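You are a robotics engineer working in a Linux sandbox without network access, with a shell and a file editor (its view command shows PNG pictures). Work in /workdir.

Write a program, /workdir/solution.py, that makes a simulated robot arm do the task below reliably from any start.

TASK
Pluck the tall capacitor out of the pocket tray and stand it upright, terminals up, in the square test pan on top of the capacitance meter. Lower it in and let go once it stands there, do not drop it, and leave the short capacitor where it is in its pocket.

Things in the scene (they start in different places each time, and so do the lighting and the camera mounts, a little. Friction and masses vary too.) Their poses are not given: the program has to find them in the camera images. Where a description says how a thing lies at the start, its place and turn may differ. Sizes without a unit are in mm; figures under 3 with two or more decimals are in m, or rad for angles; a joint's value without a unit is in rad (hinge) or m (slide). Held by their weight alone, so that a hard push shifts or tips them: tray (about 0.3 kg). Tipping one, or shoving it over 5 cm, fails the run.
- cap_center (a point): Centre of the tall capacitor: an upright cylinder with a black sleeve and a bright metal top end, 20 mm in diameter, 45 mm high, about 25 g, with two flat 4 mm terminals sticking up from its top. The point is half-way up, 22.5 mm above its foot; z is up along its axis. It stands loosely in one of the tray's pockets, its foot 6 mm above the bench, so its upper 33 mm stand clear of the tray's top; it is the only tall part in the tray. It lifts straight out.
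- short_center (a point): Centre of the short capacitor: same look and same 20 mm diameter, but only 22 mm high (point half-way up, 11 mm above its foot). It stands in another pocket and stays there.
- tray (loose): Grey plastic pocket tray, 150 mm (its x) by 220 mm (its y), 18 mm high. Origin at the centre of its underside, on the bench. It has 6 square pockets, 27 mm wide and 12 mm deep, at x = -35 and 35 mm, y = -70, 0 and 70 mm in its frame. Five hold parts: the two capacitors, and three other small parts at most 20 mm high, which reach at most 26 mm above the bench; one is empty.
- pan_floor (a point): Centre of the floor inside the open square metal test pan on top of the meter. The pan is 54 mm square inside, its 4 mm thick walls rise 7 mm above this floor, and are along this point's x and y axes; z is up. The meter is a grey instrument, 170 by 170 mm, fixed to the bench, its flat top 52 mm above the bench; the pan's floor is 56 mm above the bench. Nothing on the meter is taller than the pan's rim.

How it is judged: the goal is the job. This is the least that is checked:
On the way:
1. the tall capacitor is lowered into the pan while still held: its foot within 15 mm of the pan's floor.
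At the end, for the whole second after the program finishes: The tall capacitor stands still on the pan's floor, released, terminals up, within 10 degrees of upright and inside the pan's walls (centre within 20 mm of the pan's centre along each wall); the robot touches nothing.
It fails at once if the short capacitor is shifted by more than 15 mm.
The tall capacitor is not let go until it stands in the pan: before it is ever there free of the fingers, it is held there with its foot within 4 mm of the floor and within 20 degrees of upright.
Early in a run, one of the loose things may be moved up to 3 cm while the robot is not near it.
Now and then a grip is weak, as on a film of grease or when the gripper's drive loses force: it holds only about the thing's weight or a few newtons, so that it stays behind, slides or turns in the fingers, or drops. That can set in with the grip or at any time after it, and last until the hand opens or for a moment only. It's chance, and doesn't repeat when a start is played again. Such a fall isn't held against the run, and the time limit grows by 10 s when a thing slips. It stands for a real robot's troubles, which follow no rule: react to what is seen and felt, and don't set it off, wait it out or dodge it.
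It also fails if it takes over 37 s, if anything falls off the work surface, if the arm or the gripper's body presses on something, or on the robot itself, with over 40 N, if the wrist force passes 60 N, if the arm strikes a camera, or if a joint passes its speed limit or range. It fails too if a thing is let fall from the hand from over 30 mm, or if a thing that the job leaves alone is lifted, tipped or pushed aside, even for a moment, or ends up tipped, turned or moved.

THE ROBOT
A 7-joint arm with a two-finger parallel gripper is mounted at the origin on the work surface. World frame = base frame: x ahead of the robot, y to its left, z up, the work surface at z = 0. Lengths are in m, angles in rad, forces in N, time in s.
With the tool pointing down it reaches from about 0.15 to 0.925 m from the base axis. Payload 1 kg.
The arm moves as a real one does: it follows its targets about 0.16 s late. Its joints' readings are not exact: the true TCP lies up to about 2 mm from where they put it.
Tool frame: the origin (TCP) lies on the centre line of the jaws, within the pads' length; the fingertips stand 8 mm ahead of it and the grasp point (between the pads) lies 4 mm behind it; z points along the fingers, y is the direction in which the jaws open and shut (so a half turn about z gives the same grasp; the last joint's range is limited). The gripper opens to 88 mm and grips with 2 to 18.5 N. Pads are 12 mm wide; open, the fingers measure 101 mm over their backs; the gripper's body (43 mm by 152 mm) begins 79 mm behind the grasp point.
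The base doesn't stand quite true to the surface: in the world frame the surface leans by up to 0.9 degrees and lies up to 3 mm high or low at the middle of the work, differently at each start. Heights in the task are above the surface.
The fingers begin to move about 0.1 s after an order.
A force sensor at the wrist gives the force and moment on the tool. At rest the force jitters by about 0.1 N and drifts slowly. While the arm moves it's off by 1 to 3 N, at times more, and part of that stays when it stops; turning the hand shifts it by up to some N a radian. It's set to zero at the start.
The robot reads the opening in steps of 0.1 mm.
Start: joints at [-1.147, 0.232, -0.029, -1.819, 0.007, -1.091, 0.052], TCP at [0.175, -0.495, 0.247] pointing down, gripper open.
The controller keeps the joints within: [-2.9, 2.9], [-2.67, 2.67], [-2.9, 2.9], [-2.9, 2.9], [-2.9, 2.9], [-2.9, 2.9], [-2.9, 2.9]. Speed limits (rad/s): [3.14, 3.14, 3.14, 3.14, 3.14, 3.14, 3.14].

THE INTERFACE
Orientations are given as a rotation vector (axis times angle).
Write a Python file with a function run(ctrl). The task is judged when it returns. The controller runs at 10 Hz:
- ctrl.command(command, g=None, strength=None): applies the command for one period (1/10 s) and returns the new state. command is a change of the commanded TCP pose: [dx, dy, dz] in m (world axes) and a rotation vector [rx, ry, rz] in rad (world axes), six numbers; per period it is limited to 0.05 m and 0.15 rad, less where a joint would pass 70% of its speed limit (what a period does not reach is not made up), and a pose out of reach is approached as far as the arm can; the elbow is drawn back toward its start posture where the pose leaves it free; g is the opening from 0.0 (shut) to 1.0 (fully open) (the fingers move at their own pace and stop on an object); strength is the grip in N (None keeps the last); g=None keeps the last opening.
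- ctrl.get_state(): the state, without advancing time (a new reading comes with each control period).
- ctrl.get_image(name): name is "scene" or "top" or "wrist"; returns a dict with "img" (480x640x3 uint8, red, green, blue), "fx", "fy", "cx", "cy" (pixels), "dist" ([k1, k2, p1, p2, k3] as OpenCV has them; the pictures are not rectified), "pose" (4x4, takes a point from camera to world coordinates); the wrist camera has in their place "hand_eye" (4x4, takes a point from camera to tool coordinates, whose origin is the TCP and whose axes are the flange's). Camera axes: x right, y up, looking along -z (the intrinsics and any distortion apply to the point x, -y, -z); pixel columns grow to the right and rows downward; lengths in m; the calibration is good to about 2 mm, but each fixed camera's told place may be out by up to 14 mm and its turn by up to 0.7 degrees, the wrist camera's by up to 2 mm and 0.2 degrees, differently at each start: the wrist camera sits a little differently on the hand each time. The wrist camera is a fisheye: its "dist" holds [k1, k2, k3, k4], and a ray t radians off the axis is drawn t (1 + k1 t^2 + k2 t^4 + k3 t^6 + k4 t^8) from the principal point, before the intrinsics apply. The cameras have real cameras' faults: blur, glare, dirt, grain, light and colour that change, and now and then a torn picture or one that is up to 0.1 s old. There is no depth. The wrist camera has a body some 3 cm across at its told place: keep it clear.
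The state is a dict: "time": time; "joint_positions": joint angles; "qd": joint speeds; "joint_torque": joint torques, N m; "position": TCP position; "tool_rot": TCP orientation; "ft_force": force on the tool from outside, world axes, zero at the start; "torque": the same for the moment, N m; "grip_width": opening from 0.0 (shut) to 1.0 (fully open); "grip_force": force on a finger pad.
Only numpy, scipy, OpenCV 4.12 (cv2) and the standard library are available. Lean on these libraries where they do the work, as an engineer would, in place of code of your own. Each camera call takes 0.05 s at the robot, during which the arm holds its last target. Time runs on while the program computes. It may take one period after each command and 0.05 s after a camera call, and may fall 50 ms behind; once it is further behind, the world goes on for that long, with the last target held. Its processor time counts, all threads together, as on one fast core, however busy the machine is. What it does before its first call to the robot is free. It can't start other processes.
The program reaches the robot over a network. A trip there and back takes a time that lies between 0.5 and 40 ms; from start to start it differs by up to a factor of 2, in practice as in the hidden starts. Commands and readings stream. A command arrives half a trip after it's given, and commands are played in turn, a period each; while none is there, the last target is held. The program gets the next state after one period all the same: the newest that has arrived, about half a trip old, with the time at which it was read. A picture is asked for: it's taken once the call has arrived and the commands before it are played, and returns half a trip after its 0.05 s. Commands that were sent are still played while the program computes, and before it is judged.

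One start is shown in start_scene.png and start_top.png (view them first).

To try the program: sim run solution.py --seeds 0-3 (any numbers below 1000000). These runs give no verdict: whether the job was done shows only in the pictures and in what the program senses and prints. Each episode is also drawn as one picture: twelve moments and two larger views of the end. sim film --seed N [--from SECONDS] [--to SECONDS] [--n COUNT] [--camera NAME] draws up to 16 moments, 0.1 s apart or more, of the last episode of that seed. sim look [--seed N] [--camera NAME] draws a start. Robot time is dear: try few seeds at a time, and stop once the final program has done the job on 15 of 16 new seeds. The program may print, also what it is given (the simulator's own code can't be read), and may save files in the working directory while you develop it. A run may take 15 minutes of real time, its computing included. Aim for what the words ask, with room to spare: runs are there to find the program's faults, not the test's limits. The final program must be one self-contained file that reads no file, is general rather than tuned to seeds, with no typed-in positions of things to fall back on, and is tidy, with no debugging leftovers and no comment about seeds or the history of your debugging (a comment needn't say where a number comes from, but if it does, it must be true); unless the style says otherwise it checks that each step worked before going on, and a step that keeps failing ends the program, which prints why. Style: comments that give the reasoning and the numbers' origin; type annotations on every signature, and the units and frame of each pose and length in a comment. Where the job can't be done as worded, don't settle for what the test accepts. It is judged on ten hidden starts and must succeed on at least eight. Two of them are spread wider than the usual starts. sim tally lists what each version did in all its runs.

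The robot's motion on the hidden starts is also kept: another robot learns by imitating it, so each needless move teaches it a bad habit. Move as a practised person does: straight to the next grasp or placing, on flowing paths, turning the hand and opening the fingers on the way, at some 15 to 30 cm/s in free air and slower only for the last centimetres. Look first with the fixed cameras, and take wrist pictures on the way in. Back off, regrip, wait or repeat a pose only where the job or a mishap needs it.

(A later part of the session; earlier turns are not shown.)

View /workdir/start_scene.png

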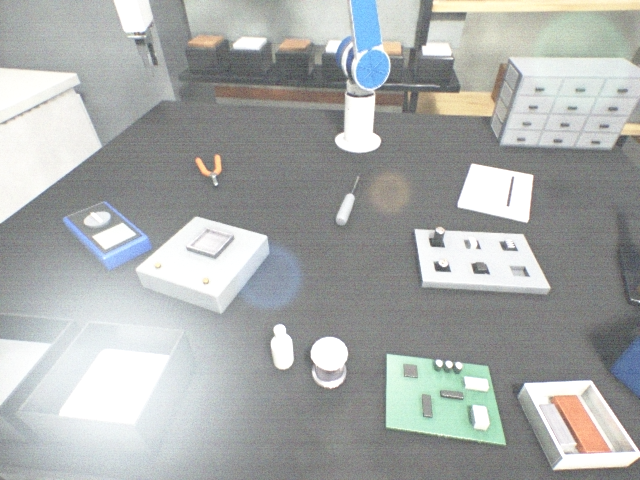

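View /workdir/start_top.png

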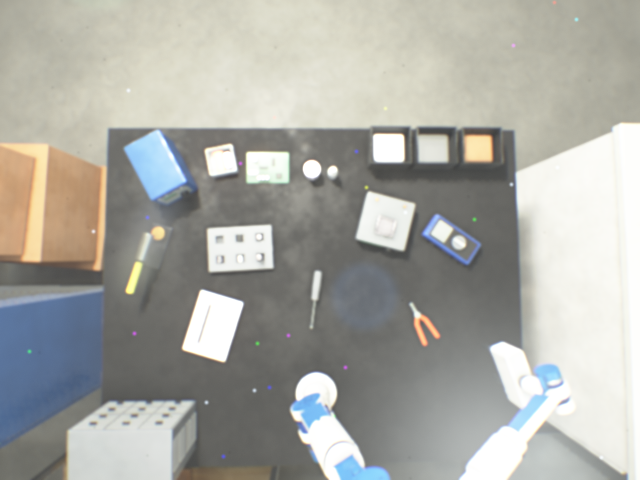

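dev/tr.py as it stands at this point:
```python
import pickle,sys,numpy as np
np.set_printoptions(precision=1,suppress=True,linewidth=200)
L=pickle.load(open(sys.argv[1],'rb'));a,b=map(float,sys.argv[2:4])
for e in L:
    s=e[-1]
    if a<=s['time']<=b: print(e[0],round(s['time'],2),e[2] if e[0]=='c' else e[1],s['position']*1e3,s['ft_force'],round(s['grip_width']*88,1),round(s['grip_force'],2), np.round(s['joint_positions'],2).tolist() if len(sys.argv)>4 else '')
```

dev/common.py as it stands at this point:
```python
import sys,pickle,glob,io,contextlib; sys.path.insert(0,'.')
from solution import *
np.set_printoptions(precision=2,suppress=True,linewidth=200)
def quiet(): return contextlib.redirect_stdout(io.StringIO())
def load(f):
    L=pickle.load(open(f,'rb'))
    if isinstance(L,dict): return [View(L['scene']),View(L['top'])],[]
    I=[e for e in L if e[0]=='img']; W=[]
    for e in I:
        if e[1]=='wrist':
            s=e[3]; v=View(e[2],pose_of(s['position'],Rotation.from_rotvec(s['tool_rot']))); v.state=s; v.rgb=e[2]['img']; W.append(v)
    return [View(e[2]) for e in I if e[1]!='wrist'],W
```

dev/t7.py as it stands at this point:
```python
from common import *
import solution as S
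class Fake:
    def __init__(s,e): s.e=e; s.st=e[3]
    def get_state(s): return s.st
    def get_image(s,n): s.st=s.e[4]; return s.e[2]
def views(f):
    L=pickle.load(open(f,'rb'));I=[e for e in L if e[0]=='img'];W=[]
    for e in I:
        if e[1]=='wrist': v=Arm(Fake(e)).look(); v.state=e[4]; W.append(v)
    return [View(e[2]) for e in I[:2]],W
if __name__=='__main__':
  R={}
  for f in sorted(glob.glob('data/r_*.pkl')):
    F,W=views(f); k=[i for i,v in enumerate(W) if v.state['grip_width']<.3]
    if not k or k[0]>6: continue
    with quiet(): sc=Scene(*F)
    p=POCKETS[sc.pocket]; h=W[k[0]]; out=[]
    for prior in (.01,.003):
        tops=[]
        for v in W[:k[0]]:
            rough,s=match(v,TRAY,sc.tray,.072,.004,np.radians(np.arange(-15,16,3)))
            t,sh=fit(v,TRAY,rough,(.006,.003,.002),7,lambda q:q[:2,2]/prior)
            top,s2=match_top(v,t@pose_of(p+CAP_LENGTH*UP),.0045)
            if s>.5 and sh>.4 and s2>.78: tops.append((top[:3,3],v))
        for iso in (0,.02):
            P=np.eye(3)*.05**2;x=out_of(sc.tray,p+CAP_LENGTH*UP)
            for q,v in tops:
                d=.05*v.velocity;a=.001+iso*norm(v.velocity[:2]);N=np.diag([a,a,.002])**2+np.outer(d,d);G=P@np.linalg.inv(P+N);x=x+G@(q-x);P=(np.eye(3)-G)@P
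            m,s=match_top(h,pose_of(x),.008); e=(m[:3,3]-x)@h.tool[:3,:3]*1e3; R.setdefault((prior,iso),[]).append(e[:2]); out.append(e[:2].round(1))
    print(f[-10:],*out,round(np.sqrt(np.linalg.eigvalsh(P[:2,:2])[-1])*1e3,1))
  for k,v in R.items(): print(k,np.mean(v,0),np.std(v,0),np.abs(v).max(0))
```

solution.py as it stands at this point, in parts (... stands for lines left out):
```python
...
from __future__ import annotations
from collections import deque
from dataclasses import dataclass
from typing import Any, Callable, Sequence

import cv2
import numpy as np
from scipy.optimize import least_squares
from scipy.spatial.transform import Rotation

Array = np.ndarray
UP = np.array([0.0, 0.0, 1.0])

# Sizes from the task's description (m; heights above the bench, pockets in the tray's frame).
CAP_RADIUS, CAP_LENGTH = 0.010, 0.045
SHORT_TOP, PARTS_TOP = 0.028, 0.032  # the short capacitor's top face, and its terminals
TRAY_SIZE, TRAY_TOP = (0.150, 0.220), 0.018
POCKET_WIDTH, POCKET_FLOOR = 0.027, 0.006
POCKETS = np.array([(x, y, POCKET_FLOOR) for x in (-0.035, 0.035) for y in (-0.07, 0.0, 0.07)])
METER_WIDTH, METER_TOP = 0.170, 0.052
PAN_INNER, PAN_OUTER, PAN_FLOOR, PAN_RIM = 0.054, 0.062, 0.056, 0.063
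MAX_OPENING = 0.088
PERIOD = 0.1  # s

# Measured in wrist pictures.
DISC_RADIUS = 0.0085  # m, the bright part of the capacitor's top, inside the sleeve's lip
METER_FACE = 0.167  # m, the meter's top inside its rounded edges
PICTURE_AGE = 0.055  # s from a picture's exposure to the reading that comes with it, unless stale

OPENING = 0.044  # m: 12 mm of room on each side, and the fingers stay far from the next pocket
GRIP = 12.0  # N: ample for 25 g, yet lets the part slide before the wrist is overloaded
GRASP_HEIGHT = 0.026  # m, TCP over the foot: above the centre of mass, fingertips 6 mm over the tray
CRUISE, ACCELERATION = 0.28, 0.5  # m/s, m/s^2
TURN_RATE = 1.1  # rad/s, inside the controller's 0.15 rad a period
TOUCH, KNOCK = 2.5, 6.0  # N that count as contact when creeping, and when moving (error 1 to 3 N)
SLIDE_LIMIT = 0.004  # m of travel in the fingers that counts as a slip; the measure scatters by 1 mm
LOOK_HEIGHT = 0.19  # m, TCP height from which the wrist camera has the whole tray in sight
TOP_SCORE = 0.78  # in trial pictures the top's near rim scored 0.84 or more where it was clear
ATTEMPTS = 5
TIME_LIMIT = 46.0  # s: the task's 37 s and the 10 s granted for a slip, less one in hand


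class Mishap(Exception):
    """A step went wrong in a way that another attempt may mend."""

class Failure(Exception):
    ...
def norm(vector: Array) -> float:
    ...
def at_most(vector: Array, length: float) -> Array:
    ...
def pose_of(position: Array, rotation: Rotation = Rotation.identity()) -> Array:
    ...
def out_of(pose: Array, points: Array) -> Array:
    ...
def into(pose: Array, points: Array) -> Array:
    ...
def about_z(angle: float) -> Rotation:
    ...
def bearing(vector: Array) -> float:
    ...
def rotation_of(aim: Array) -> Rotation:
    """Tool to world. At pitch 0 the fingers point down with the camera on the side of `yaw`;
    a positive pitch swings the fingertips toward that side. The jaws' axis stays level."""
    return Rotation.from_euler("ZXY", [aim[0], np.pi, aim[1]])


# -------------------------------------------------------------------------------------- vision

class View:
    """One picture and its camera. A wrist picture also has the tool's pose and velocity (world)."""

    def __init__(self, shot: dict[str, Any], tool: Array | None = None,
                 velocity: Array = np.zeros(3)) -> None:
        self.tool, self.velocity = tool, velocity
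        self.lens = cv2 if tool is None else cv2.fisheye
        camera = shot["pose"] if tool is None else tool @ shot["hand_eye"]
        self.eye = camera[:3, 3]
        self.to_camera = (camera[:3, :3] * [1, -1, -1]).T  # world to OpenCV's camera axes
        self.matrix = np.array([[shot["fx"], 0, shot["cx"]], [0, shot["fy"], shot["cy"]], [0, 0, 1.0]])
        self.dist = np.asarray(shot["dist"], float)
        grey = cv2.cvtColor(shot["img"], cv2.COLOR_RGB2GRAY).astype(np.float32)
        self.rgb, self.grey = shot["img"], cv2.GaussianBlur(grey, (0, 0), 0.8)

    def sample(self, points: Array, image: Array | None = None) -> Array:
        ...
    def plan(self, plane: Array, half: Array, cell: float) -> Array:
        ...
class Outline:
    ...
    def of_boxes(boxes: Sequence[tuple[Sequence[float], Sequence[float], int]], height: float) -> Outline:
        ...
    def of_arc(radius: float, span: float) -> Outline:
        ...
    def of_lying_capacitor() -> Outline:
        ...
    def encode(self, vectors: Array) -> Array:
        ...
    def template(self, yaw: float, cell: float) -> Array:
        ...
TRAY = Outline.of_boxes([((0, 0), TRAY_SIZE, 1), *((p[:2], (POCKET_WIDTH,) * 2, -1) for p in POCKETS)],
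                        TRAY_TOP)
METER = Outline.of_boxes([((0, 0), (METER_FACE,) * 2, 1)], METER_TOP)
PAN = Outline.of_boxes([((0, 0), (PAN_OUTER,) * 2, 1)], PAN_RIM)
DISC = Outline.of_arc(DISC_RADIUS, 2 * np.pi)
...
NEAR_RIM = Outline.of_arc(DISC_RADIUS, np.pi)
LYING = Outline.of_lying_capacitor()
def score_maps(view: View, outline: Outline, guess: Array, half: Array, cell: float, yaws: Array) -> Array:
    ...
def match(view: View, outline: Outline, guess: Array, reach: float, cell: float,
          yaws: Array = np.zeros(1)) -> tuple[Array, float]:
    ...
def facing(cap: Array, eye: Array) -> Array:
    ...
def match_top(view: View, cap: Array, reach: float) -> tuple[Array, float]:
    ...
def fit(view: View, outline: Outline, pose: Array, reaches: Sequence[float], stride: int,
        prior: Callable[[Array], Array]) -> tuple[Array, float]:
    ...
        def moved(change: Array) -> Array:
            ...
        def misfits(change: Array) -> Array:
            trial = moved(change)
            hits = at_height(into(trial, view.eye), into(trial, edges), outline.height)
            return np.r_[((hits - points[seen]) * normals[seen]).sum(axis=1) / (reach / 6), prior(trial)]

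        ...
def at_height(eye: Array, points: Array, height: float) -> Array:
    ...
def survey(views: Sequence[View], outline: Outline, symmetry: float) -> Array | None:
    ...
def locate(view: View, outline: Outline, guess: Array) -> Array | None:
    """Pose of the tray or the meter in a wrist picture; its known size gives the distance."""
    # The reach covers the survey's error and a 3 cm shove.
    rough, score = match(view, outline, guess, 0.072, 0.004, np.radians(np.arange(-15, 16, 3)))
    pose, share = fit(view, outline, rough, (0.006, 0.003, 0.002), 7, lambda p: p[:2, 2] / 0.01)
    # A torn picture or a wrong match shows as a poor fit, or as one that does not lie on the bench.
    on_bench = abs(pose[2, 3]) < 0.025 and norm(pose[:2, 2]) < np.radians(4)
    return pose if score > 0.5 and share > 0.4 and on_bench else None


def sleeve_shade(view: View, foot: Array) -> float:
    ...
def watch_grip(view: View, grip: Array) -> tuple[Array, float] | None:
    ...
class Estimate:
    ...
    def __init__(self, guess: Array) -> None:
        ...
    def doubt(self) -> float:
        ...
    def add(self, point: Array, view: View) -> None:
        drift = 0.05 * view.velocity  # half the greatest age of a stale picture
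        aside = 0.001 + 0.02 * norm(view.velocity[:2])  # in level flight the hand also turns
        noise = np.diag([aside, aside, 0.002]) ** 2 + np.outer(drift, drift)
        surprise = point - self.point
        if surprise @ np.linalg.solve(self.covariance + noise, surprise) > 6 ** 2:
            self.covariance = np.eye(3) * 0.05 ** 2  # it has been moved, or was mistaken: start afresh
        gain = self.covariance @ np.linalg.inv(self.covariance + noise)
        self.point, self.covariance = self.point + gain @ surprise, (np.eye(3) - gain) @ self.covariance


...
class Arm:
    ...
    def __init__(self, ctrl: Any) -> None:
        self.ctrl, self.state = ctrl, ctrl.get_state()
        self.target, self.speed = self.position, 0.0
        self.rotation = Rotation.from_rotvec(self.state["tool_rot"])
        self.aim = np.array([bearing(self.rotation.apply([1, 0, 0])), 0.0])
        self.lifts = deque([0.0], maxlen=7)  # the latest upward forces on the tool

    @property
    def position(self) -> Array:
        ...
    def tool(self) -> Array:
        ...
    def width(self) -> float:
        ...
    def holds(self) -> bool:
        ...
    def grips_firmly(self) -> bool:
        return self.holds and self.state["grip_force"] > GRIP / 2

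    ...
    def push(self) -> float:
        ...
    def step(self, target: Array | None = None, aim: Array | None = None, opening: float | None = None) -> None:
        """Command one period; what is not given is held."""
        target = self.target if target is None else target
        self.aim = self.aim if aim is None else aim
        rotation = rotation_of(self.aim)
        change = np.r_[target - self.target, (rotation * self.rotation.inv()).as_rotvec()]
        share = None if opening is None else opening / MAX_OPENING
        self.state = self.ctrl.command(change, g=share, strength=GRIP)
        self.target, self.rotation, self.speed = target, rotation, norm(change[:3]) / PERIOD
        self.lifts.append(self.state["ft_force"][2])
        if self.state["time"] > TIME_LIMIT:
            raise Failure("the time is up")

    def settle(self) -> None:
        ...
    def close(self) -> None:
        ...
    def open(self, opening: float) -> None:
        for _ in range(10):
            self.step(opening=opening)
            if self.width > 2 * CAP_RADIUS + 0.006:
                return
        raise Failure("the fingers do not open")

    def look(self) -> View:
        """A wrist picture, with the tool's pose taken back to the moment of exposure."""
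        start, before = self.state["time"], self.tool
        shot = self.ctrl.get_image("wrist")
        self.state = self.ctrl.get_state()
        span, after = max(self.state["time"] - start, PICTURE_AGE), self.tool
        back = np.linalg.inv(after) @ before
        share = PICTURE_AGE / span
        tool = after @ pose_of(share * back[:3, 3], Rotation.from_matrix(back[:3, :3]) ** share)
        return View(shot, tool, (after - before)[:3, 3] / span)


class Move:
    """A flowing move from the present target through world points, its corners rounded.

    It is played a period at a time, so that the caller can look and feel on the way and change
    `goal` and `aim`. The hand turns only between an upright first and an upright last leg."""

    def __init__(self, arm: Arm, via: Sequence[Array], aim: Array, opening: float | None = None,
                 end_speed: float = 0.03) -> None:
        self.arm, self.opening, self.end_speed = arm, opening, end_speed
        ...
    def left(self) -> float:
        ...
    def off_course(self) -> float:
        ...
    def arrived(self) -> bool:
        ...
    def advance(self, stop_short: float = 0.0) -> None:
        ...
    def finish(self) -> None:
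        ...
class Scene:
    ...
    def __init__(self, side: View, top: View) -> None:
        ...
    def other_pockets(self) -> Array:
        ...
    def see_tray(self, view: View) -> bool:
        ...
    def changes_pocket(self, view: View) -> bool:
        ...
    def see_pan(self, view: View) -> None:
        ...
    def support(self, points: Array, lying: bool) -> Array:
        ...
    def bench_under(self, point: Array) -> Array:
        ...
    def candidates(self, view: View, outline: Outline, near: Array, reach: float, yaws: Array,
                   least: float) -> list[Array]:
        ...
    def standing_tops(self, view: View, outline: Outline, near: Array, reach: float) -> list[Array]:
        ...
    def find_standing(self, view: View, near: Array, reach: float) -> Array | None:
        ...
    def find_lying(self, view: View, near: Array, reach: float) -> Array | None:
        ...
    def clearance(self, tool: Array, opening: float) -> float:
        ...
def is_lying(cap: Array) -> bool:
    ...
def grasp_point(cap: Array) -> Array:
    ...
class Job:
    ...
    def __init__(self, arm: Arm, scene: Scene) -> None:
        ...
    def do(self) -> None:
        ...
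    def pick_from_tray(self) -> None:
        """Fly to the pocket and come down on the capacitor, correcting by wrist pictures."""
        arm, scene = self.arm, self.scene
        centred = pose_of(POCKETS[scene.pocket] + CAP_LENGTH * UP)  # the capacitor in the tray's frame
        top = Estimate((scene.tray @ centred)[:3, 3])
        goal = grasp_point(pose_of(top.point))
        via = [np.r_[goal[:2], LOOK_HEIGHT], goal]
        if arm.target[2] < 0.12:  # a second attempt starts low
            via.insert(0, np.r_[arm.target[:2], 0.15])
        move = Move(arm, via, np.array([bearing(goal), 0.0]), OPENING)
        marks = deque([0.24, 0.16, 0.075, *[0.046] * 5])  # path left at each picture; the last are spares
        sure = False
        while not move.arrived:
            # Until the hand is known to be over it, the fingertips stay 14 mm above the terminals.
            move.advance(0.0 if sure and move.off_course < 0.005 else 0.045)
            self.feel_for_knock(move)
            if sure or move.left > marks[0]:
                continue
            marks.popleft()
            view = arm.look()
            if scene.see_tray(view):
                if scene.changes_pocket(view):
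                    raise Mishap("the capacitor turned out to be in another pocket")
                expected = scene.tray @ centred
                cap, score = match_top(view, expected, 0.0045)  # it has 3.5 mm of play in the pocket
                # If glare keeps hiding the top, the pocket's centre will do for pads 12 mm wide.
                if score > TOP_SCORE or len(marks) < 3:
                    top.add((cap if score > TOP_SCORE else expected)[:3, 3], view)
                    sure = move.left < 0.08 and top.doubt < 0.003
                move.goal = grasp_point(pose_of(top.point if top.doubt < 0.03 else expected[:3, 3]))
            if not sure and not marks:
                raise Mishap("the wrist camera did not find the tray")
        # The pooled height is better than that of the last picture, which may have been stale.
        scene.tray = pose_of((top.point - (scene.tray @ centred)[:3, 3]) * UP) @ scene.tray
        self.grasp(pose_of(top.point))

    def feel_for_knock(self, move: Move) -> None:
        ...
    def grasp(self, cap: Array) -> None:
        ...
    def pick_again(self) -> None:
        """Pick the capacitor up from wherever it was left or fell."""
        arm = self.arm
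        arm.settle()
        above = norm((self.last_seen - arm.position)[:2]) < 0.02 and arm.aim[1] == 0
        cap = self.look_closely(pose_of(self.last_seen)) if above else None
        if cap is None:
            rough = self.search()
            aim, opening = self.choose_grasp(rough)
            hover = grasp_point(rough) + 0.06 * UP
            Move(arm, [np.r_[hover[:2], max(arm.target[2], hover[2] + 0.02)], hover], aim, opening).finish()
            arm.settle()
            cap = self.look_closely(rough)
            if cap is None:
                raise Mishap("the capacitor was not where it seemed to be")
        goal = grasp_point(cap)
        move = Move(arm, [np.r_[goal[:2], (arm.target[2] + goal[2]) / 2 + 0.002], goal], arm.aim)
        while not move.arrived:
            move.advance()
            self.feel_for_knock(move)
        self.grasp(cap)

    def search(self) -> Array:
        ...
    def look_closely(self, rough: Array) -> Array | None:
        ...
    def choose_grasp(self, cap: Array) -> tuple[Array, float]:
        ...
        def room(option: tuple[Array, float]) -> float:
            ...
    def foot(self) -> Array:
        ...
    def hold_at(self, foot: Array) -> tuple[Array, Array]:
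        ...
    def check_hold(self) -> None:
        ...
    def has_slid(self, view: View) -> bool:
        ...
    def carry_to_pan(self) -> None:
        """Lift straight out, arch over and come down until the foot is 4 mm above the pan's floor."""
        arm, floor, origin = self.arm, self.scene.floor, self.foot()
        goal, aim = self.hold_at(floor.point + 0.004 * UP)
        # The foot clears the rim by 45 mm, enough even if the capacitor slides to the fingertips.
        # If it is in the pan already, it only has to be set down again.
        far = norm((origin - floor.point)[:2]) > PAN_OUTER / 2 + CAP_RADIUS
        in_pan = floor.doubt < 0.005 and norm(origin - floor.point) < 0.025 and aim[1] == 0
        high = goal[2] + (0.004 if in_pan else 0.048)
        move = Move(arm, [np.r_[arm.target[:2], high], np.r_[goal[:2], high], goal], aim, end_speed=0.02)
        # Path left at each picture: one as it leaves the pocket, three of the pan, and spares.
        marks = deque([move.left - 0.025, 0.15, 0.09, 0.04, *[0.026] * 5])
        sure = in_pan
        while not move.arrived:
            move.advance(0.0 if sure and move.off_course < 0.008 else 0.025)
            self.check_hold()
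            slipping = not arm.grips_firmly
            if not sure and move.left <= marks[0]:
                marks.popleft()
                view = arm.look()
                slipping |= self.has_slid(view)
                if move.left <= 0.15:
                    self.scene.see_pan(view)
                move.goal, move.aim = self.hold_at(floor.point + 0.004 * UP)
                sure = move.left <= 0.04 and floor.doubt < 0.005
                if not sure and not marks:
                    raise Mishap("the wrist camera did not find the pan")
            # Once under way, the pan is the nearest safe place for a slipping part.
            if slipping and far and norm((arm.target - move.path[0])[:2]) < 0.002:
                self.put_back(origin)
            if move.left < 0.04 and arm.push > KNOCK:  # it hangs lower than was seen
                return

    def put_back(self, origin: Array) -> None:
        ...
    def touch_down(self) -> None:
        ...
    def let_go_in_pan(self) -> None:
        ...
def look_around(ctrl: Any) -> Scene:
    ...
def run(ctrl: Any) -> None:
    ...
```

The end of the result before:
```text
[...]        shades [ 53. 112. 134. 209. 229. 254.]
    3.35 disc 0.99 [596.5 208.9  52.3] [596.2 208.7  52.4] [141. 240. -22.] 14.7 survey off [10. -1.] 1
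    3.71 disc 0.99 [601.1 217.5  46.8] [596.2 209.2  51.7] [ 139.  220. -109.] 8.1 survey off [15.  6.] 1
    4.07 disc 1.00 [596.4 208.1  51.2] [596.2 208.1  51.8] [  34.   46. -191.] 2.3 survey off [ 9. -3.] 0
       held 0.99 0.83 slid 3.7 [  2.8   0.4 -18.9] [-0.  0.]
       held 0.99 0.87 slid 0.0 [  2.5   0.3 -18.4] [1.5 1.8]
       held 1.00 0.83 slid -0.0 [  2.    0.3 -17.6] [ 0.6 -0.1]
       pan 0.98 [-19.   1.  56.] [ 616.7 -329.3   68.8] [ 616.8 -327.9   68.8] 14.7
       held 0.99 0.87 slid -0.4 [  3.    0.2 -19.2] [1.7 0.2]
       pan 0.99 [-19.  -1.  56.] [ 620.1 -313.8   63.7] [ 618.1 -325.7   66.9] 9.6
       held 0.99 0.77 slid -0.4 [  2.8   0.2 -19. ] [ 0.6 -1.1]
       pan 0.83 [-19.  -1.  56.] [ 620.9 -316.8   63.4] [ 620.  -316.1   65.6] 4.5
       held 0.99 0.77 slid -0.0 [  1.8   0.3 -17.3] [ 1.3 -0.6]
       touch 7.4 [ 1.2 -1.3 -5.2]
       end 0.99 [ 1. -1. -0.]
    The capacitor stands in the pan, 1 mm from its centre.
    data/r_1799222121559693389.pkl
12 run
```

```bash
cd /workdir; python3 dev/tr.py data/r_1799222140774350949.pkl 3.8 10.6; python3 dev/tr.py data/r_1799222096113402226.pkl 6.2 9.2
```

```text
c 3.88 0.5 [435.5 -71.9  35.5] [-0.1  0.2  0.1] 44.0 0.0 
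c 3.98 0.0 [435.3 -71.9  31.9] [-1.   0.  -0.1] 44.0 0.0 
c 4.08 0.0 [434.7 -71.9  30.2] [-0.2  0.2  0. ] 33.8 0.0 
c 4.17 0.0 [434.2 -71.9  29.7] [-0.2  0.3  1.3] 19.6 11.96 
img 4.24 wrist [434.3 -71.9  29.7] [-0.1  0.4  0.6] 19.6 11.96 
c 4.34 None [434.7 -71.9  29.9] [-0.2  0.2 -0. ] 19.6 11.96 
c 4.44 None [434.3 -71.8  32. ] [-0.4  0.1 -0.3] 19.7 5.91 
c 4.54 None [435.2 -72.   38.1] [-0.3  0.5  1.1] 19.7 5.78 
c 4.64 None [436.3 -72.1  37.5] [0.3 0.  0.1] 19.7 5.78 
c 4.74 None [435.9 -72.1  34.6] [ 0.1 -0.2  0.4] 19.7 5.78 
c 4.84 None [435.3 -72.   33.3] [-0.   0.3 -0.4] 19.7 5.78 
c 4.94 None [434.9 -71.9  32.8] [-0.5 -0.2 -0. ] 19.7 5.78 
img 5.0 wrist [435.  -71.9  32.8] [-0.5 -0.1  0.1] 19.7 5.78 
c 5.1 None [435.3 -72.   32.6] [-0.1  0.2 -0. ] 19.7 5.78 
c 5.2 None [435.4 -71.9  31.4] [-0.6 -0.1 -0.2] 19.7 5.78 
c 5.3 0.5 [435.2 -72.   30.1] [-0.  -0.4 -0.2] 19.7 5.78 
c 5.4 0.5 [435.3 -72.   29.7] [-0.3  0.1  0.1] 29.9 0.0 
c 5.5 None [435.4 -72.   29.7] [-0.3 -0.1  0.1] 42.0 0.0 
img 5.56 wrist [435.4 -72.   29.7] [-0.3 -0.3  0.3] 43.4 0.0 
c 5.66 None [435.5 -72.1  29.7] [-0.5  0.1  0.2] 43.9 0.0 
c 5.76 None [436.2 -73.4  30.1] [-0.1  0.1  0.1] 44.0 0.0 
c 5.86 0.0 [436.6 -74.3  30.1] [-0.3  0.3  0.1] 44.0 0.0 
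c 5.96 0.0 [436.4 -74.5  29.8] [-0.4  0.   0.1] 33.8 0.0 
c 6.06 0.0 [436.3 -74.3  29.8] [-0.8  0.6  0.5] 19.6 11.94 
img 6.12 wrist [436.3 -74.3  29.8] [-0.6  0.4  0.1] 19.6 11.94 
c 6.22 None [436.1 -74.3  29.9] [-0.1  0.1 -0.2] 19.6 11.94 
c 6.32 None [435.4 -74.3  32. ] [-0.5 -0.3 -0.7] 19.9 3.69 
c 6.42 None [436.4 -74.6  38.1] [0.3 0.2 0.4] 19.9 3.55 
c 6.52 None [437.5 -74.6  37.6] [-1.1  0.6 -0.2] 19.6 12.0 
c 6.62 None [437.6 -74.5  34.9] [-0.8  0.4 -0.1] 19.6 12.0 
c 6.72 None [437.4 -74.5  33.6] [-0.1  0.4  0.5] 19.6 12.0 
c 6.82 None [437.1 -74.6  33.2] [-0.1  0.8  0.1] 19.6 12.0 
img 6.88 wrist [436.9 -74.6  33.1] [-0.3  0.2  0. ] 19.6 12.0 
c 6.98 None [436.7 -74.6  32.8] [-0.1  0.5  0.2] 19.6 12.0 
c 7.08 None [436.7 -74.6  31.4] [-0.   0.1  0.1] 19.6 12.0 
c 7.18 0.5 [436.5 -74.6  30.6] [-1.8  1.   9.8] 19.6 12.0 
c 7.28 0.5 [436.4 -74.8  29.8] [-0.1 -0.  -0. ] 29.8 0.0 
c 7.38 None [436.  -74.7  29.2] [-0.3  0.2 -0.1] 41.9 0.0 
img 7.44 wrist [435.8 -74.6  29.1] [-0.2  0.2  0.2] 43.4 0.0 
c 7.54 None [435.6 -74.7  29.1] [-0.6  0.   0.2] 43.9 0.0 
c 7.64 None [435.2 -75.5  29.4] [-0.3  0.4  0.2] 44.0 0.0 
c 7.74 0.0 [433.9 -76.3  29.5] [-0.6  0.3  0.4] 44.0 0.0 
c 7.84 0.0 [433.4 -76.8  29.4] [-0.2  0.   0. ] 33.8 0.0 
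c 7.94 0.0 [433.5 -76.1  29.5] [-0.1  2.3  0.5] 19.6 11.9 
img 8.0 wrist [433.5 -76.1  29.6] [ 0.1  1.3 -0.4] 19.6 11.9 
c 8.1 None [433.4 -76.1  29.8] [ 0.5  1.5 -0.7] 19.6 11.9 
c 8.2 None [432.  -76.4  32.5] [-0.   0.8 -0.8] 20.3 0.8 
c 8.3 None [432.6 -77.2  38.7] [ 0.1  0.9 -0. ] 20.5 0.64 
c 8.4 None [433.9 -77.3  38.2] [-0.3  0.5 -0.1] 20.5 0.63 
c 8.5 None [434.1 -77.1  35.4] [0.  0.5 0. ] 20.5 0.63 
c 8.6 None [434.  -76.9  34.2] [0.  0.7 0.1] 20.5 0.63 
c 8.7 None [433.8 -76.9  33.7] [-0.3  0.8 -0.1] 20.5 0.63 
img 8.76 wrist [433.7 -76.8  33.6] [-0.3  0.5  0.3] 20.5 0.63 
c 8.86 None [433.7 -76.8  33.3] [-0.2  0.5  0.3] 20.5 0.63 
c 8.96 None [433.9 -76.8  31.9] [-0.2  1.   0.4] 20.5 0.63 
c 9.06 0.5 [433.7 -76.8  30.3] [-0.5  0.5  0.2] 20.5 0.63 
c 9.16 0.5 [433.3 -77.1  29.5] [-0.4  0.2 -0.3] 30.7 0.0 
c 9.26 None [433.3 -77.1  29.3] [-0.2  0.1  0.2] 42.1 0.0 
img 9.32 wrist [433.2 -77.   29.2] [-0.3  0.1 -0. ] 43.5 0.0 
c 9.43 None [433.1 -77.   29.2] [-0.3  0.3  0. ] 43.9 0.0 
c 9.53 0.0 [433.  -77.3  29.3] [0.  0.3 0.1] 44.0 0.0 
c 9.62 0.0 [432.7 -77.5  29.3] [-0.1  0.4  0.1] 33.8 0.0 
c 9.72 0.0 [432.7 -76.9  29.4] [-0.7  2.8  2.3] 19.6 11.92 
img 9.78 wrist [432.7 -76.8  29.4] [-0.2  1.2 -0.1] 19.6 11.9 
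c 9.88 None [432.7 -76.8  29.5] [-0.   1.5 -1. ] 19.6 11.91 
c 9.98 None [432.6 -76.9  32. ] [-0.2  1.5 -0.9] 19.6 11.91 
c 10.08 None [432.6 -77.1  39.7] [ 0.4  1.1 -1.1] 19.6 11.92 
img 10.14 wrist [432.7 -77.7  46.6] [-0.4 -0.1 -0.9] 19.6 11.9 
c 10.24 None [433.4 -78.4  57.5] [-0.3 -0.2 -0.6] 19.6 11.9 
c 10.34 None [432.8 -77.8  71.3] [ 0.2 -0.8 -0.9] 19.6 11.9 
c 10.44 None [434.2 -73.9  91.1] [-0.8 -1.5 -1.7] 19.6 11.9 
c 10.54 None [438.  -61.9 110.3] [-1.4  0.   1.5] 19.6 11.9 
c 6.3 None [593.2  61.5 136.8] [ 1.  -0.3 -0.7] 19.6 11.99 
c 6.4 None [591.6  75.4 136.4] [-0.4  0.  -0.6] 19.9 2.48 
img 6.46 wrist [590.1  86.4 136. ] [-0.7  0.8  1.3] 19.9 2.17 
c 6.62 None [587.  104.7 134.2] [ 0.8 -0.6 -0.8] 19.6 12.0 
c 6.72 None [585.3 115.2 131.9] [-0.2  0.2 -2. ] 19.6 12.0 
c 6.82 None [585.4 127.8 129.5] [-0.3  1.8 -0.7] 19.6 12.0 
c 6.92 None [586.3 139.  126.6] [ 0.3  0.  -0.9] 19.6 12.0 
img 6.98 wrist [586.8 145.1 124. ] [ 0.1  0.6 -0.9] 19.6 12.0 
c 7.15 None [587.2 151.9 120.3] [0.1 0.1 0.1] 19.6 12.0 
c 7.25 None [587.8 154.3 118.3] [ 0.5  0.7 -0.2] 19.6 12.0 
c 7.35 None [588.  156.1 114.7] [ 0.7  0.8 -0.2] 19.6 12.0 
c 7.45 None [588.6 157.  110.8] [ 0.3  0.7 -0.2] 19.6 12.0 
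c 7.55 None [588.5 157.2 106.7] [ 0.7  0.3 -0.2] 19.6 12.0 
c 7.65 None [588.  157.3 102.8] [ 0.1  0.2 -0.9] 19.6 12.0 
c 7.75 None [587.7 157.3  99.6] [0.6 0.  0.1] 19.6 12.0 
c 7.85 None [587.6 157.3  97. ] [ 0.1  0.2 -0.3] 19.6 12.0 
c 7.95 None [587.4 157.3  95.5] [ 0.4  0.2 -0. ] 19.6 12.0 
c 8.05 None [587.3 157.3  94.2] [ 0.3  0.2 -0.4] 19.6 12.0 
c 8.15 None [587.2 157.3  92.7] [ 0.3  0.2 -0.3] 19.6 12.0 
c 8.25 None [587.1 157.3  91.2] [-0.2  0.6 -0.4] 19.6 12.0 
c 8.35 None [587.1 157.3  89.6] [-0.3  0.6 -0.7] 19.6 12.0 
c 8.45 None [587.2 157.3  88.5] [-1.2  0.5  5.9] 19.6 12.0 
c 8.55 None [588.  157.4  88.5] [-0.7  0.2  5.4] 19.6 12.0 
c 8.65 0.5 [588.  157.4  88.5] [0.2 0.2 3.1] 19.6 12.0 
c 8.75 0.5 [587.4 157.4  87.9] [0.2 0.4 0.3] 29.8 0.0 
c 8.85 None [586.5 157.2  87.6] [ 0.3 -0.1 -0.5] 41.9 0.0 
c 8.95 None [586.1 157.1  89.6] [-0.6  0.4 -0.8] 43.7 0.0 
c 9.05 None [586.5 157.1  97.2] [ 0.1 -0.3  0.1] 43.9 0.0 
c 9.15 None [587.2 157.3 108.4] [-0.1 -0.   0.3] 44.0 0.0
```

```bash
cd /workdir; python3 - <<'E'
exec(open('dev/ed.py').read())
rep("from scipy.spatial.transform import Rotation\n","from scipy.spatial.transform import Rotation, Slerp\n")
between('''    """One picture and its camera.''',"        self.lens =",'''    """One picture and its camera. A wrist picture also has the tool's pose at the exposure, and
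    the one it would have had if the picture were as stale as it can be."""

    def __init__(self, shot: dict[str, Any], tool: Array | None = None, stale_tool: Array | None = None) -> None:
        self.tool, self.stale_tool = tool, stale_tool
''')
between("        drift = 0.05 * view.velocity","        noise =",'''        drift = (point - out_of(view.stale_tool, into(view.tool, point))) / 2
        aside = 0.001 + 0.2 * norm(drift[:2])  # fast pictures are also blurred and skewed
''')
rep('''PERIOD = 0.1  # s
''','''PERIOD, STALEST = 0.1, 0.1  # s: the control period, and the greatest age of a stale picture
''')
rep('''        self.lifts = deque([0.0], maxlen=7)  # the latest upward forces on the tool
''','''        self.lifts = deque([0.0], maxlen=7)  # the latest upward forces on the tool
        self.track = {self.state["time"]: self.tool}  # the tool's poses by time
''')
rep('''        self.lifts.append(self.state["ft_force"][2])
''','''        self.lifts.append(self.state["ft_force"][2])
        self.track[self.state["time"]] = self.tool
''')
between("    def look(self)","\n\nclass Move",'''    def tool_at(self, time: float) -> Array:
        """The tool's pose a moment ago, between the readings."""
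        times = sorted(self.track)[-6:]
        poses, time = np.array([self.track[t] for t in times]), np.clip(time, times[0], times[-1])
        return pose_of(np.array([np.interp(time, times, axis) for axis in poses[:, :3, 3].T]),
                       Slerp(times, Rotation.from_matrix(poses[:, :3, :3]))(time))

    def look(self) -> View:
        """Take a wrist picture."""
        shot = self.ctrl.get_image("wrist")
        self.state = self.ctrl.get_state()
        self.track[self.state["time"]] = self.tool
        exposure = self.state["time"] - PICTURE_AGE
        return View(shot, self.tool_at(exposure), self.tool_at(exposure - STALEST))
''')
rep("np.round(view.velocity * 1e3), ","")
rep("marks = deque([0.24, 0.16, 0.075,","marks = deque([0.24, 0.16, 0.06,")
rep("sure = move.left < 0.08 and","sure = move.left <= 0.06 and")
rep("sure = move.left <= 0.04 and floor.doubt < 0.005","sure = move.left <= 0.04 and floor.doubt < 0.006")
rep("in_pan = floor.doubt < 0.005","in_pan = floor.doubt < 0.006")
rep("ATTEMPTS = 5","ATTEMPTS = 9  # weak grips can come several times in a row")
rep('self.state["grip_force"] > GRIP / 2','self.state["grip_force"] > 0.75 * GRIP')
rep('''        cap = self.look_closely(pose_of(self.last_seen)) if above else None
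        if cap is None:
''','''        cap = self.look_closely(pose_of(self.last_seen)) if above else None
        if cap is not None:
            # The last grip centred it between the jaws more exactly than the camera's mount is known.
            jaws = arm.tool[:3, 1]
            aside = (cap[:3, 3] - arm.position) @ jaws
            if abs(aside) < 0.003:
                cap = pose_of(-aside * jaws) @ cap
        else:
''')
save()
E
cat > dev/t8.py <<'E'
from common import *
class Fake:
    def __init__(s,L): s.L=L; s.i=0; s.st=L[0][3]
    def get_state(s): return s.st
    def get_image(s,n): e=s.L[s.i]; s.st=e[4]; return e[2]
def views(f):
    L=pickle.load(open(f,'rb'));c=Fake(L);a=Arm(c);W=[]
    for c.i,e in enumerate(L):
        if e[0]=='c': a.state=e[3]; a.track[e[3]['time']]=a.tool
        elif e[1]=='wrist': v=a.look(); v.state=e[4]; W.append(v)
    return [View(e[2]) for e in L[:2]],W,L
if __name__=='__main__':
  R=[];Q=[];G=[]
  for f in sorted(glob.glob('data/r_*.pkl')):
    F,W,L=views(f); k=[i for i,v in enumerate(W) if v.state['grip_width']<.3]
    if not k or k[0]>6: continue
    with quiet():
        sc=Scene(*F); c=pose_of(POCKETS[sc.pocket]+CAP_LENGTH*UP); top=Estimate((sc.tray@c)[:3,3])
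        for v in W[:k[0]]:
            if sc.see_tray(v):
                m,s=match_top(v,sc.tray@c,.0045)
                if s>.78: top.add(m[:3,3],v)
        h=W[k[0]];m,s=match_top(h,pose_of(top.point),.008); e=(m[:3,3]-top.point)@h.tool[:3,:3]*1e3; R.append([*e[:2],top.doubt*1e3])
        if f>'data/r_1799222':
            for v in W[k[0]:-1]:
                if v.state['position'][2]>.1 and v.state['grip_width']<.3: sc.see_pan(v)
            fl=sc.floor.point.copy();d=sc.floor.doubt; sc.floor=Estimate(fl); sc.see_pan(W[-1]); Q.append([*(sc.floor.point-fl)*1e3,d*1e3])
    G+= [e[3]['grip_force'] for e in L if e[0]=='c' and .21<e[3]['grip_width']<.235 and e[3]['grip_force']>0]
  R=np.array(R);print(len(R),R.mean(0),R.std(0),np.abs(R).max(0));print(np.array(Q).round(1));print(np.histogram(G,[0,1,3,6,9,10,11,11.5,13,20]))
E
python3 dev/t8.py
```

```text
39 [0.91 0.63 1.83] [0.93 1.2  0.48] [2.76 2.62 2.56]
[[  0.3   0.6  -0.8   4.2]
 [ -0.3   0.4  -0.6   4.5]
 [  1.8  -3.3   2.9   4.3]
 [ -0.   -0.5  -0.7   2.5]
 [  0.2  -0.7  -0.4   4.6]
 [  0.1   1.6  -1.1   3.8]
 [  0.3   1.1  -0.6   4.3]
 [ -2.9   1.   -3.6   2.7]
 [  0.5  -0.6  -0.1   4.5]
 [  1.    0.4  -0.4   4.1]
 [446.7  24.7   1.3   4.5]
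 [  1.    1.2  -0.2   4.6]]
(array([  13,    3,   11,    0,    0,    0,    0, 1330,    0]), array([ 0. ,  1. ,  3. ,  6. ,  9. , 10. , 11. , 11.5, 13. , 20. ]))
```

```bash
cd /workdir; cat > dev/t9.py <<'E'
from t8 import *
f=[f for f in sorted(glob.glob('data/r_*.pkl')) if f>'data/r_1799222'][10];print(f)
F,W,L=views(f)
sc=Scene(*F);print(sc.meter[:3,3])
for v in W[3:]:
    print(v.state['time'],v.state['position']); sc.see_pan(v)
E
python3 dev/t9.py; grep -n -A3 "r_1799222121559693389" dev/out1.txt | head -3; grep -B22 "r_1799222121559693389" dev/out1.txt | grep locate
```

```text
data/r_1799222121559693389.pkl
[ 0.63 -0.31  0.  ]
5.325 [0.6  0.21 0.03]
5.6833 [0.6  0.21 0.05]
7.4417 [ 0.62 -0.18  0.14]
7.7 [ 0.62 -0.24  0.14]
8.1667 [ 0.62 -0.31  0.14]
9.725 [ 0.62 -0.32  0.09]
10.9917 [ 0.62 -0.32  0.14]
351:    data/r_1799222121559693389.pkl
352-seed 30 drawn, picture: /workdir/pics/film_46_30.png
353-seed 31 drawn, picture: /workdir/pics/film_46_31.png
       locate 0.88 0.67 [565.4 193.9   1.4] [-0.7  1.6]
       locate 0.85 0.66 [569.8 201.3  -2.7] [1.9 1.9]
       locate 0.76 0.57 [564.4 191.6   0.8] [0.9 0.7]
       locate 0.74 0.59 [ 639.2 -330.9   14.2] [-3.6  1.2]
       locate 0.95 0.79 [ 640.7 -312.3    8.2] [-1.7  0.7]
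       locate 0.93 0.88 [ 639.6 -314.8    7.4] [0.2 0. ]
```

```bash
cd /workdir; cat > dev/t9.py <<'E'
from t8 import *
f=[f for f in sorted(glob.glob('data/r_*.pkl')) if f>'data/r_1799222'][10];print(f)
F,W,L=views(f)
sc=Scene(*F);print(sc.meter[:3,3])
for v in W[3:]:
    rough,s=match(v,METER,sc.surveyed_meter,.072,.004,np.radians(np.arange(-15,16,3)));p,sh=fit(v,METER,rough,(.006,.003,.002),7,lambda p:p[:2,2]/.01)
    sc.see_pan(v); print(v.state['time'],round(s,2),round(sh,2),p[:3,3]*1e3,sc.pan*1e3,sc.floor.point*1e3,sc.floor.doubt)
E
python3 dev/t9.py; sed -n '/for v in W\[k\[0\]:-1\]/,+3p' dev/t8.py
```

```text
data/r_1799222121559693389.pkl
[ 0.63 -0.31  0.  ]
5.325 0.06 0.0 [ 622.  -360.5    0. ] [ 0.  0. 56.] [ 630.  -312.5   56. ] 0.05
5.6833 0.05 0.0 [ 626.  -248.5    0. ] [ 0.  0. 56.] [ 630.  -312.5   56. ] 0.05
7.4417 0.74 0.59 [ 639.19 -330.86   14.16] [-19.   1.  56.] [ 617.09 -327.78   68.81] 0.014244845185818075
7.7 0.95 0.79 [ 640.66 -312.32    8.22] [-19.  -1.  56.] [ 618.32 -322.78   66.64] 0.008569509023151362
8.1667 0.93 0.88 [ 639.64 -314.78    7.36] [-19.  -1.  56.] [ 620.32 -315.67   65.46] 0.004461829253209777
9.725 0.9 0.87 [ 639.73 -314.82    6.9 ] [-19.  -1.  56.] [ 620.82 -316.32   64.87] 0.000976806628984754
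10.9917 0.9 0.44 [1086.01 -288.89   10.73] [-19.  -1.  56.] [1067.02 -290.98   66.74] 0.0010017509453565995
            for v in W[k[0]:-1]:
                if v.state['position'][2]>.1 and v.state['grip_width']<.3: sc.see_pan(v)
            fl=sc.floor.point.copy();d=sc.floor.doubt; sc.floor=Estimate(fl); sc.see_pan(W[-1]); Q.append([*(sc.floor.point-fl)*1e3,d*1e3])
    G+= [e[3]['grip_force'] for e in L if e[0]=='c' and .21<e[3]['grip_width']<.235 and e[3]['grip_force']>0]
```

```bash
cd /workdir; python3 - <<'E'
exec(open('dev/ed.py').read())
rep('''            return np.r_[((hits - points[seen]) * normals[seen]).sum(axis=1) / (reach / 6), prior(trial)]
''','''            misses = ((hits - points[seen]) * normals[seen]).sum(axis=1) / (reach / 6)
            # The last term keeps the pose from sliding along edges when those across them are missed.
            return np.r_[misses, prior(trial), change[:3] / 0.01]
''')
rep('''    return pose if score > 0.5 and share > 0.4 and on_bench else None''','''    return pose if score > 0.5 and share > 0.4 and on_bench and norm((pose - rough)[:2, 3]) < 0.02 else None''')
save()
E
cat > dev/t10.py <<'E'
from t8 import *
import time
R={}
for f in sorted(glob.glob('data/r_*.pkl')):
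    F,W,L=views(f); sc=Scene(*F)
    for v in W:
        for name,o,g in (('tray',TRAY,sc.tray),('meter',METER,sc.meter)):
            if norm((g[:3,3]-v.tool[:3,3])[:2])>.17 or v.tool[2,2]>-.95 or v.tool[2,3]<.07: continue
            rough,s=match(v,o,g,.072,.004,np.radians(np.arange(-15,16,3)))
            for re in ((.006,.003,.002),(.009,.004,.002),(.012,.005,.002),(.012,.006,.003,.002)):
                t=time.process_time();p,sh=fit(v,o,rough,re,7,lambda p:p[:2,2]/.01)
                R.setdefault((name,re),[]).append((sh,sh>.4,sh>.6,np.degrees(norm(p[:2,2])),norm((p-rough)[:2,3])*1e3,s,(time.process_time()-t)*1e3))
for k in sorted(R): a=np.array(R[k],float);print(k,len(a),a.mean(0),a[:,3:5].max(0),np.percentile(a[:,0],[2,5,10]))
E
python3 dev/t10.py
```

```text
('meter', (0.006, 0.003, 0.002)) 159 [ 0.81  1.    0.95  0.91  2.81  0.9  18.05] [6.22 6.29] [0.57 0.61 0.62]
('meter', (0.009, 0.004, 0.002)) 159 [ 0.82  1.    0.97  1.    2.95  0.9  17.45] [6.06 7.66] [0.57 0.62 0.62]
('meter', (0.012, 0.005, 0.002)) 159 [ 0.81  1.    0.94  1.02  2.95  0.9  17.85] [6.67 8.3 ] [0.49 0.59 0.62]
('meter', (0.012, 0.006, 0.003, 0.002)) 159 [ 0.81  1.    0.96  1.01  2.96  0.9  22.61] [6.17 7.83] [0.5  0.61 0.62]
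('tray', (0.006, 0.003, 0.002)) 184 [ 0.64  0.99  0.71  1.12  2.18  0.81 24.41] [5.48 8.33] [0.48 0.51 0.55]
('tray', (0.009, 0.004, 0.002)) 184 [ 0.64  1.    0.69  1.08  2.18  0.81 22.67] [5.23 8.38] [0.49 0.52 0.55]
('tray', (0.012, 0.005, 0.002)) 184 [ 0.64  1.    0.7   1.09  2.18  0.81 22.29] [4.84 8.22] [0.47 0.52 0.55]
('tray', (0.012, 0.006, 0.003, 0.002)) 184 [ 0.64  1.    0.71  1.1   2.18  0.81 28.98] [5.28 8.3 ] [0.48 0.52 0.56]
```

```bash
cd /workdir; python3 - <<'E'
exec(open('dev/ed.py').read())
rep("(0.006, 0.003, 0.002), 7","(0.009, 0.004, 0.002), 7")
save()
E
cat > dev/grease_tail.py <<'E'

_Base=_Rec
class _Rec(_Base):
    "loosens the hand once, while the readings go on showing a firm grip"
    def __init__(s,c): super().__init__(c); s.on=False; s.done=False; s.g=None; s.z0=None; s.n=0
    def fake(s,st):
        if s.on: st=dict(st,grip_force=12.0,grip_width=19.6/88)
        return st
    def get_state(s): return s.fake(s.c.get_state())
    def command(s,cmd,g=None,strength=None):
        st=s.c.get_state(); p=st['position']
        if g is not None: s.g=g
        if s.z0 is None and st['grip_force']>6: s.z0=p.copy(); s.u=(p[0]*1e4*7.3)%1
        if s.z0 is not None and not s.done and not s.on:
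            if (MODE=='lift' and p[2]-s.z0[2]>=-.001+.03*s.u**2) or (MODE=='late' and norm((p-s.z0)[:2])>.2 and p[2]<.092+.04*s.u and cmd[2]<0):
                s.on=True; print('inject',round(st['time'],2),np.round(p*1e3))
        if s.on:
            s.n+=1
            if s.g>0 or s.n>2: s.on=False; s.done=True
        return s.fake(super().command(cmd,0.238 if s.on else s.g,strength))
E
(cat dev/master.py dev/rec_tail.py dev/grease_tail.py; echo "MODE='lift'") > dev/run.py; sim run dev/run.py --seeds 42-44 > dev/out2.txt; (cat dev/master.py dev/rec_tail.py dev/grease_tail.py; echo "MODE='late'") > dev/run.py; sim run dev/run.py --seeds 45-48 >> dev/out2.txt;  grep -v -e locate -e "  survey" -e "printed" -e " disc" -e " pan 0" -e shades dev/out2.txt | cut -c1-170
```

```text
seed 42: ran (13.6 s, 0.69 s of it while the program computed)
  peaks (forces smoothed over 0.04 s; joint_speed as a share of its limit): {'wrist_N': 8.57, 'joint_speed': 0.14}
       held 0.99 0.68 slid 0.9 [  2.3  -0.3 -20.4] [-0.3  0.7]
    inject 5.22 [561. 113.  35.]
       held 0.99 0.73 slid 6.1 [  3.1  -0.3 -15.4] [-4.9  4.3]
    The capacitor has moved 6 mm in the fingers.
       held 0.99 0.72 slid 8.0 [ 2.8 -0.5 -6.9] [-7.   5.2]
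    The capacitor has moved 8 mm in the fingers.
    At 6.7 s the grip was slipping, so the capacitor was put back.
       cands [(0.99, [563.0, 113.0, 53.0])]
       held 0.99 0.82 slid 0.7 [  1.2  -0.7 -19.6] [1.5 1.6]
       held 0.99 0.75 slid -0.0 [  1.1  -0.4 -19. ] [-4.5  4.7]
       held 0.99 0.88 slid -0.0 [  1.5  -0.3 -20.5] [1.2 0.6]
       held 0.99 0.85 slid -0.0 [  1.6  -0.4 -20.8] [0.8 0.1]
       held 0.99 0.77 slid -0.0 [  1.4  -0.3 -20.4] [ 1.8 -2.6]
       touch 7.8 [ 0.8 -0.9 -3.3]
       end 0.99 [1. 0. 0.]
    The capacitor stands in the pan, 1 mm from its centre.
    data/r_1799222441608795281.pkl
seed 43: ran (12.51 s, 0.41 s of it while the program computed)
  peaks (forces smoothed over 0.04 s; joint_speed as a share of its limit): {'wrist_N': 12.64, 'joint_speed': 0.16}
       held 0.99 0.98 slid -0.0 [  1.6   0.2 -20.5] [0.5 1.2]
    inject 4.56 [473.  -2.  33.]
       held 1.00 0.98 slid 12.0 [ 1.1 -0.2 -8.3] [ 0.6 -0.1]
    The capacitor has moved 12 mm in the fingers.
       held 0.99 0.97 slid 2.0 [ 1.6  0.2 -7. ] [-0.  0.]
    At 6.2 s the grip was slipping, so the capacitor was put back.
       cands [(0.99, [475.0, -2.0, 51.0])]
       held 0.99 0.87 slid -0.0 [  0.5   0.2 -20. ] [0.5 0.6]
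       held 0.99 0.85 slid 0.0 [ -0.    0.2 -19.4] [0.3 0. ]
       held 0.99 0.90 slid -0.0 [  0.9   0.1 -21.1] [0.6 0.1]
       held 0.99 1.00 slid -0.0 [  1.5   0.  -22.2] [1.5 0.6]
       pan 1.00 [-20.  -1.  56.] [ 521.2 -186.    59.3] [ 520.9 -185.3   59.3] 4.9
       held 0.99 0.98 slid 0.0 [  1.    0.2 -21.2] [2.6 2.8]
       touch 12.1 [ 1.1 -1.1 -2.5]
       end 0.99 [ 2. -1.  0.]
    The capacitor stands in the pan, 2 mm from its centre.
    data/r_1799222437990683112.pkl
seed 44: stopped at 37.00 s: out of time (37.0 s, 1.02 s of it while the program computed)
  peaks (forces smoothed over 0.04 s; joint_speed as a share of its limit): {'wrist_N': 0.82, 'joint_speed': 0.16}
       votes {0: 0.42070456743240353, 1: 0.43349151611328124, 2: 0.7007805347442626, 3: 0.29100466966629024, 4: 0.5344200372695922, 5: -0.18371007889509203}
       votes {0: 0.700082790851593, 1: 0.5943894922733306, 2: 1.2994429111480712, 3: 0.7828031778335571, 4: 1.1299946308135986, 5: -0.15630979388952257}
       votes {0: 0.8464880943298339, 1: 0.27161105126142493, 2: 2.0929845571517944, 3: 0.9781838715076446, 4: 1.188972932100296, 5: 0.3448407903313636}
       held 0.99 0.75 slid 1.6 [  0.6  -1.  -17.5] [ 0.9 -0.8]
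       held 0.99 0.70 slid -0.2 [  1.   -1.1 -17.9] [-1.8 -1.9]
    inject 5.79 [509. 179.  69.]
    At 6.3 s the capacitor slipped out of the fingers.
       cands [(0.99, [590.0, 136.0, 60.0]), (0.89, [611.0, 79.0, 60.0]), (0.83, [512.0, 172.0, 48.0]), (0.82, [569.0, 190.0, 60.0])]
       sleeve 21.394144 70.17766
       grasp [0. 0.] 0.044 5.0
       cands [(0.91, [521.0, 182.0, 48.0])]
    At 11.7 s the fingers did not get a firm grip.
       cands []
       cands []
       cands [(0.98, [591.0, 144.0, 59.0]), (0.91, [612.0, 88.0, 59.0]), (0.83, [513.0, 181.0, 47.0]), (0.82, [570.0, 201.0, 59.0])]
       sleeve 7.8740115 65.603905
       grasp [0. 0.] 0.044 5.0
       cands [(0.86, [520.0, 183.0, 47.0]), (0.79, [523.0, 185.0, 59.0])]
    At 16.9 s the fingers did not get a firm grip.
       cands []
       cands []
       cands [(0.98, [591.0, 144.0, 59.0]), (0.89, [612.0, 88.0, 59.0]), (0.82, [513.0, 180.0, 47.0]), (0.8, [570.0, 201.0, 59.0])]
       sleeve 10.424643 65.38605
       grasp [0. 0.] 0.044 5.0
       cands [(0.88, [520.0, 183.0, 47.0]), (0.79, [523.0, 184.0, 59.0])]
    At 22.2 s the fingers did not get a firm grip.
       cands []
       cands []
       cands [(0.98, [591.0, 144.0, 59.0]), (0.89, [612.0, 88.0, 59.0]), (0.83, [513.0, 181.0, 47.0]), (0.8, [570.0, 201.0, 59.0])]
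       sleeve 6.285433 65.606834
       grasp [0. 0.] 0.044 5.0
       cands [(0.86, [520.0, 183.0, 47.0]), (0.8, [523.0, 185.0, 59.0])]
    At 27.4 s the fingers did not get a firm grip.
       cands []
       cands []
       cands [(0.98, [591.0, 144.0, 59.0]), (0.89, [612.0, 88.0, 59.0]), (0.83, [513.0, 181.0, 47.0]), (0.8, [570.0, 201.0, 59.0])]
       sleeve 6.184051 65.49057
       grasp [0. 0.] 0.044 5.0
       cands [(0.86, [520.0, 183.0, 47.0]), (0.79, [523.0, 185.0, 59.0])]
    At 32.6 s the fingers did not get a firm grip.
       cands []
       cands []
       cands [(0.98, [591.0, 144.0, 59.0]), (0.89, [612.0, 88.0, 59.0]), (0.82, [513.0, 180.0, 47.0]), (0.8, [570.0, 201.0, 59.0])]
       sleeve 10.395877 65.32561
       grasp [0. 0.] 0.044 5.0
       cands [(0.88, [520.0, 183.0, 47.0]), (0.79, [523.0, 184.0, 59.0])]
    data/r_1799222468161017238.pkl
seed 42 drawn, picture: /workdir/pics/film_49_42.png
seed 43 drawn, picture: /workdir/pics/film_49_43.png
seed 44 drawn, picture: /workdir/pics/film_49_44.png
3 run
seed 45: ran (10.55 s, 0.38 s of it while the program computed)
  peaks (forces smoothed over 0.04 s; joint_speed as a share of its limit): {'wrist_N': 8.04, 'joint_speed': 0.16}
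       held 0.99 0.98 slid 0.9 [  1.7   0.2 -19.8] [1.1 1.7]
       held 0.99 1.00 slid -0.0 [  1.7   0.2 -19.9] [0.7 2.5]
       held 0.99 0.97 slid -0.0 [  2.5   0.1 -21.4] [4.9 5.8]
       held 0.99 1.00 slid -0.0 [  2.2   0.1 -21. ] [3.5 3.8]
       held 0.99 1.00 slid -0.0 [  1.8   0.2 -20.2] [2.4 1.3]
    inject 7.79 [ 619. -222.   95.]
       touch 8.1 [ 1.2 -1.1  3.4]
       end 0.84 [ 1.5 -1.   0. ]
    The capacitor stands in the pan, 2 mm from its centre.
    data/r_1799222493019693806.pkl
seed 46: ran (11.12 s, 0.35 s of it while the program computed)
  peaks (forces smoothed over 0.04 s; joint_speed as a share of its limit): {'wrist_N': 9.91, 'joint_speed': 0.14}
       held 1.00 0.90 slid 2.7 [  2.9  -0.  -20.2] [1.3 1. ]
       held 1.00 0.83 slid 0.0 [  2.7   0.  -19.5] [1.4 0.8]
       held 0.99 0.98 slid 0.0 [  3.9   0.  -21.6] [1.3 2.9]
       held 0.99 1.00 slid 0.0 [  3.2   0.1 -20.5] [1.9 1.8]
       held 0.99 0.87 slid 0.0 [  2.4   0.1 -19.3] [2.6 2.4]
    inject 8.37 [ 491. -327.   98.]
       touch 9.4 [ 1.1 -1.3  3.7]
       end 0.99 [ 1. -1. -0.]
    The capacitor stands in the pan, 1 mm from its centre.
    data/r_1799222493381432892.pkl
seed 47: ran (11.97 s, 0.32 s of it while the program computed)
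  peaks (forces smoothed over 0.04 s; joint_speed as a share of its limit): {'wrist_N': 8.05, 'joint_speed': 0.17}
       held 0.99 0.97 slid 3.3 [  0.4   0.2 -15.3] [2.1 0.5]
       held 0.99 1.00 slid -0.3 [  0.    0.1 -14.6] [3.5 0.8]
       held 0.99 0.80 slid 0.0 [  1.   -0.  -16.4] [ 0.4 -0.1]
       held 0.99 0.93 slid -0.0 [  1.1  -0.  -16.6] [ 2.7 -0.8]
       pan 1.00 [-19.  -1.  56.] [ 630.9 -197.    53.9] [ 630.4 -197.3   54.1] 9.0
       held 0.99 0.82 slid -0.0 [  1.5  -0.1 -17.2] [ 1.9 -2.1]
    inject 9.22 [ 631. -197.   92.]
       touch 7.5 [ 1.4 -1.1  2.3]
       end 0.99 [ 0.5 -1.   0. ]
    The capacitor stands in the pan, 1 mm from its centre.
    data/r_1799222494177658804.pkl
seed 48: ran (10.72 s, 0.38 s of it while the program computed)
  peaks (forces smoothed over 0.04 s; joint_speed as a share of its limit): {'wrist_N': 13.58, 'joint_speed': 0.15}
       votes {0: 0.42446560859680177, 2: 0.8093759179115295}
       votes {0: 0.5972104668617249, 2: 1.4069876790046691}
       votes {0: 0.6939393758773804, 2: 2.144665539264679}
       held 0.99 0.80 slid 3.3 [  0.6  -1.  -15.8] [ 0.  -1.9]
       held 0.99 0.72 slid -0.0 [  0.5  -0.9 -15.4] [-0.1 -2.1]
       held 0.99 0.83 slid 0.0 [  2.5  -1.  -19.2] [0.9 0.6]
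       held 0.98 0.90 slid 0.0 [  2.3  -1.  -19. ] [2.3 2. ]
       pan 1.00 [-20.   0.  56.] [ 657.4 -145.9   54.4] [ 657.7 -146.5   54.4] 10.7
       held 0.98 0.60 slid 0.0 [  2.2  -1.  -18.4] [3.  0.3]
    inject 7.89 [ 659. -147.  115.]
       touch 13.8 [ 2.7 -1.4 13.6]
       held 0.98 0.88 slid 15.0 [ 0.8 -1.  -0.5] [5.4 0.1]
    The capacitor has moved 15 mm in the fingers.
       end 0.99 [ 2. -0.  0.]
    The capacitor stands in the pan, 2 mm from its centre.
    data/r_1799222493177446968.pkl
seed 45 drawn, picture: /workdir/pics/film_53_45.png
seed 46 drawn, picture: /workdir/pics/film_53_46.png
seed 47 drawn, picture: /workdir/pics/film_53_47.png
seed 48 drawn, picture: /workdir/pics/film_53_48.png
4 run
```

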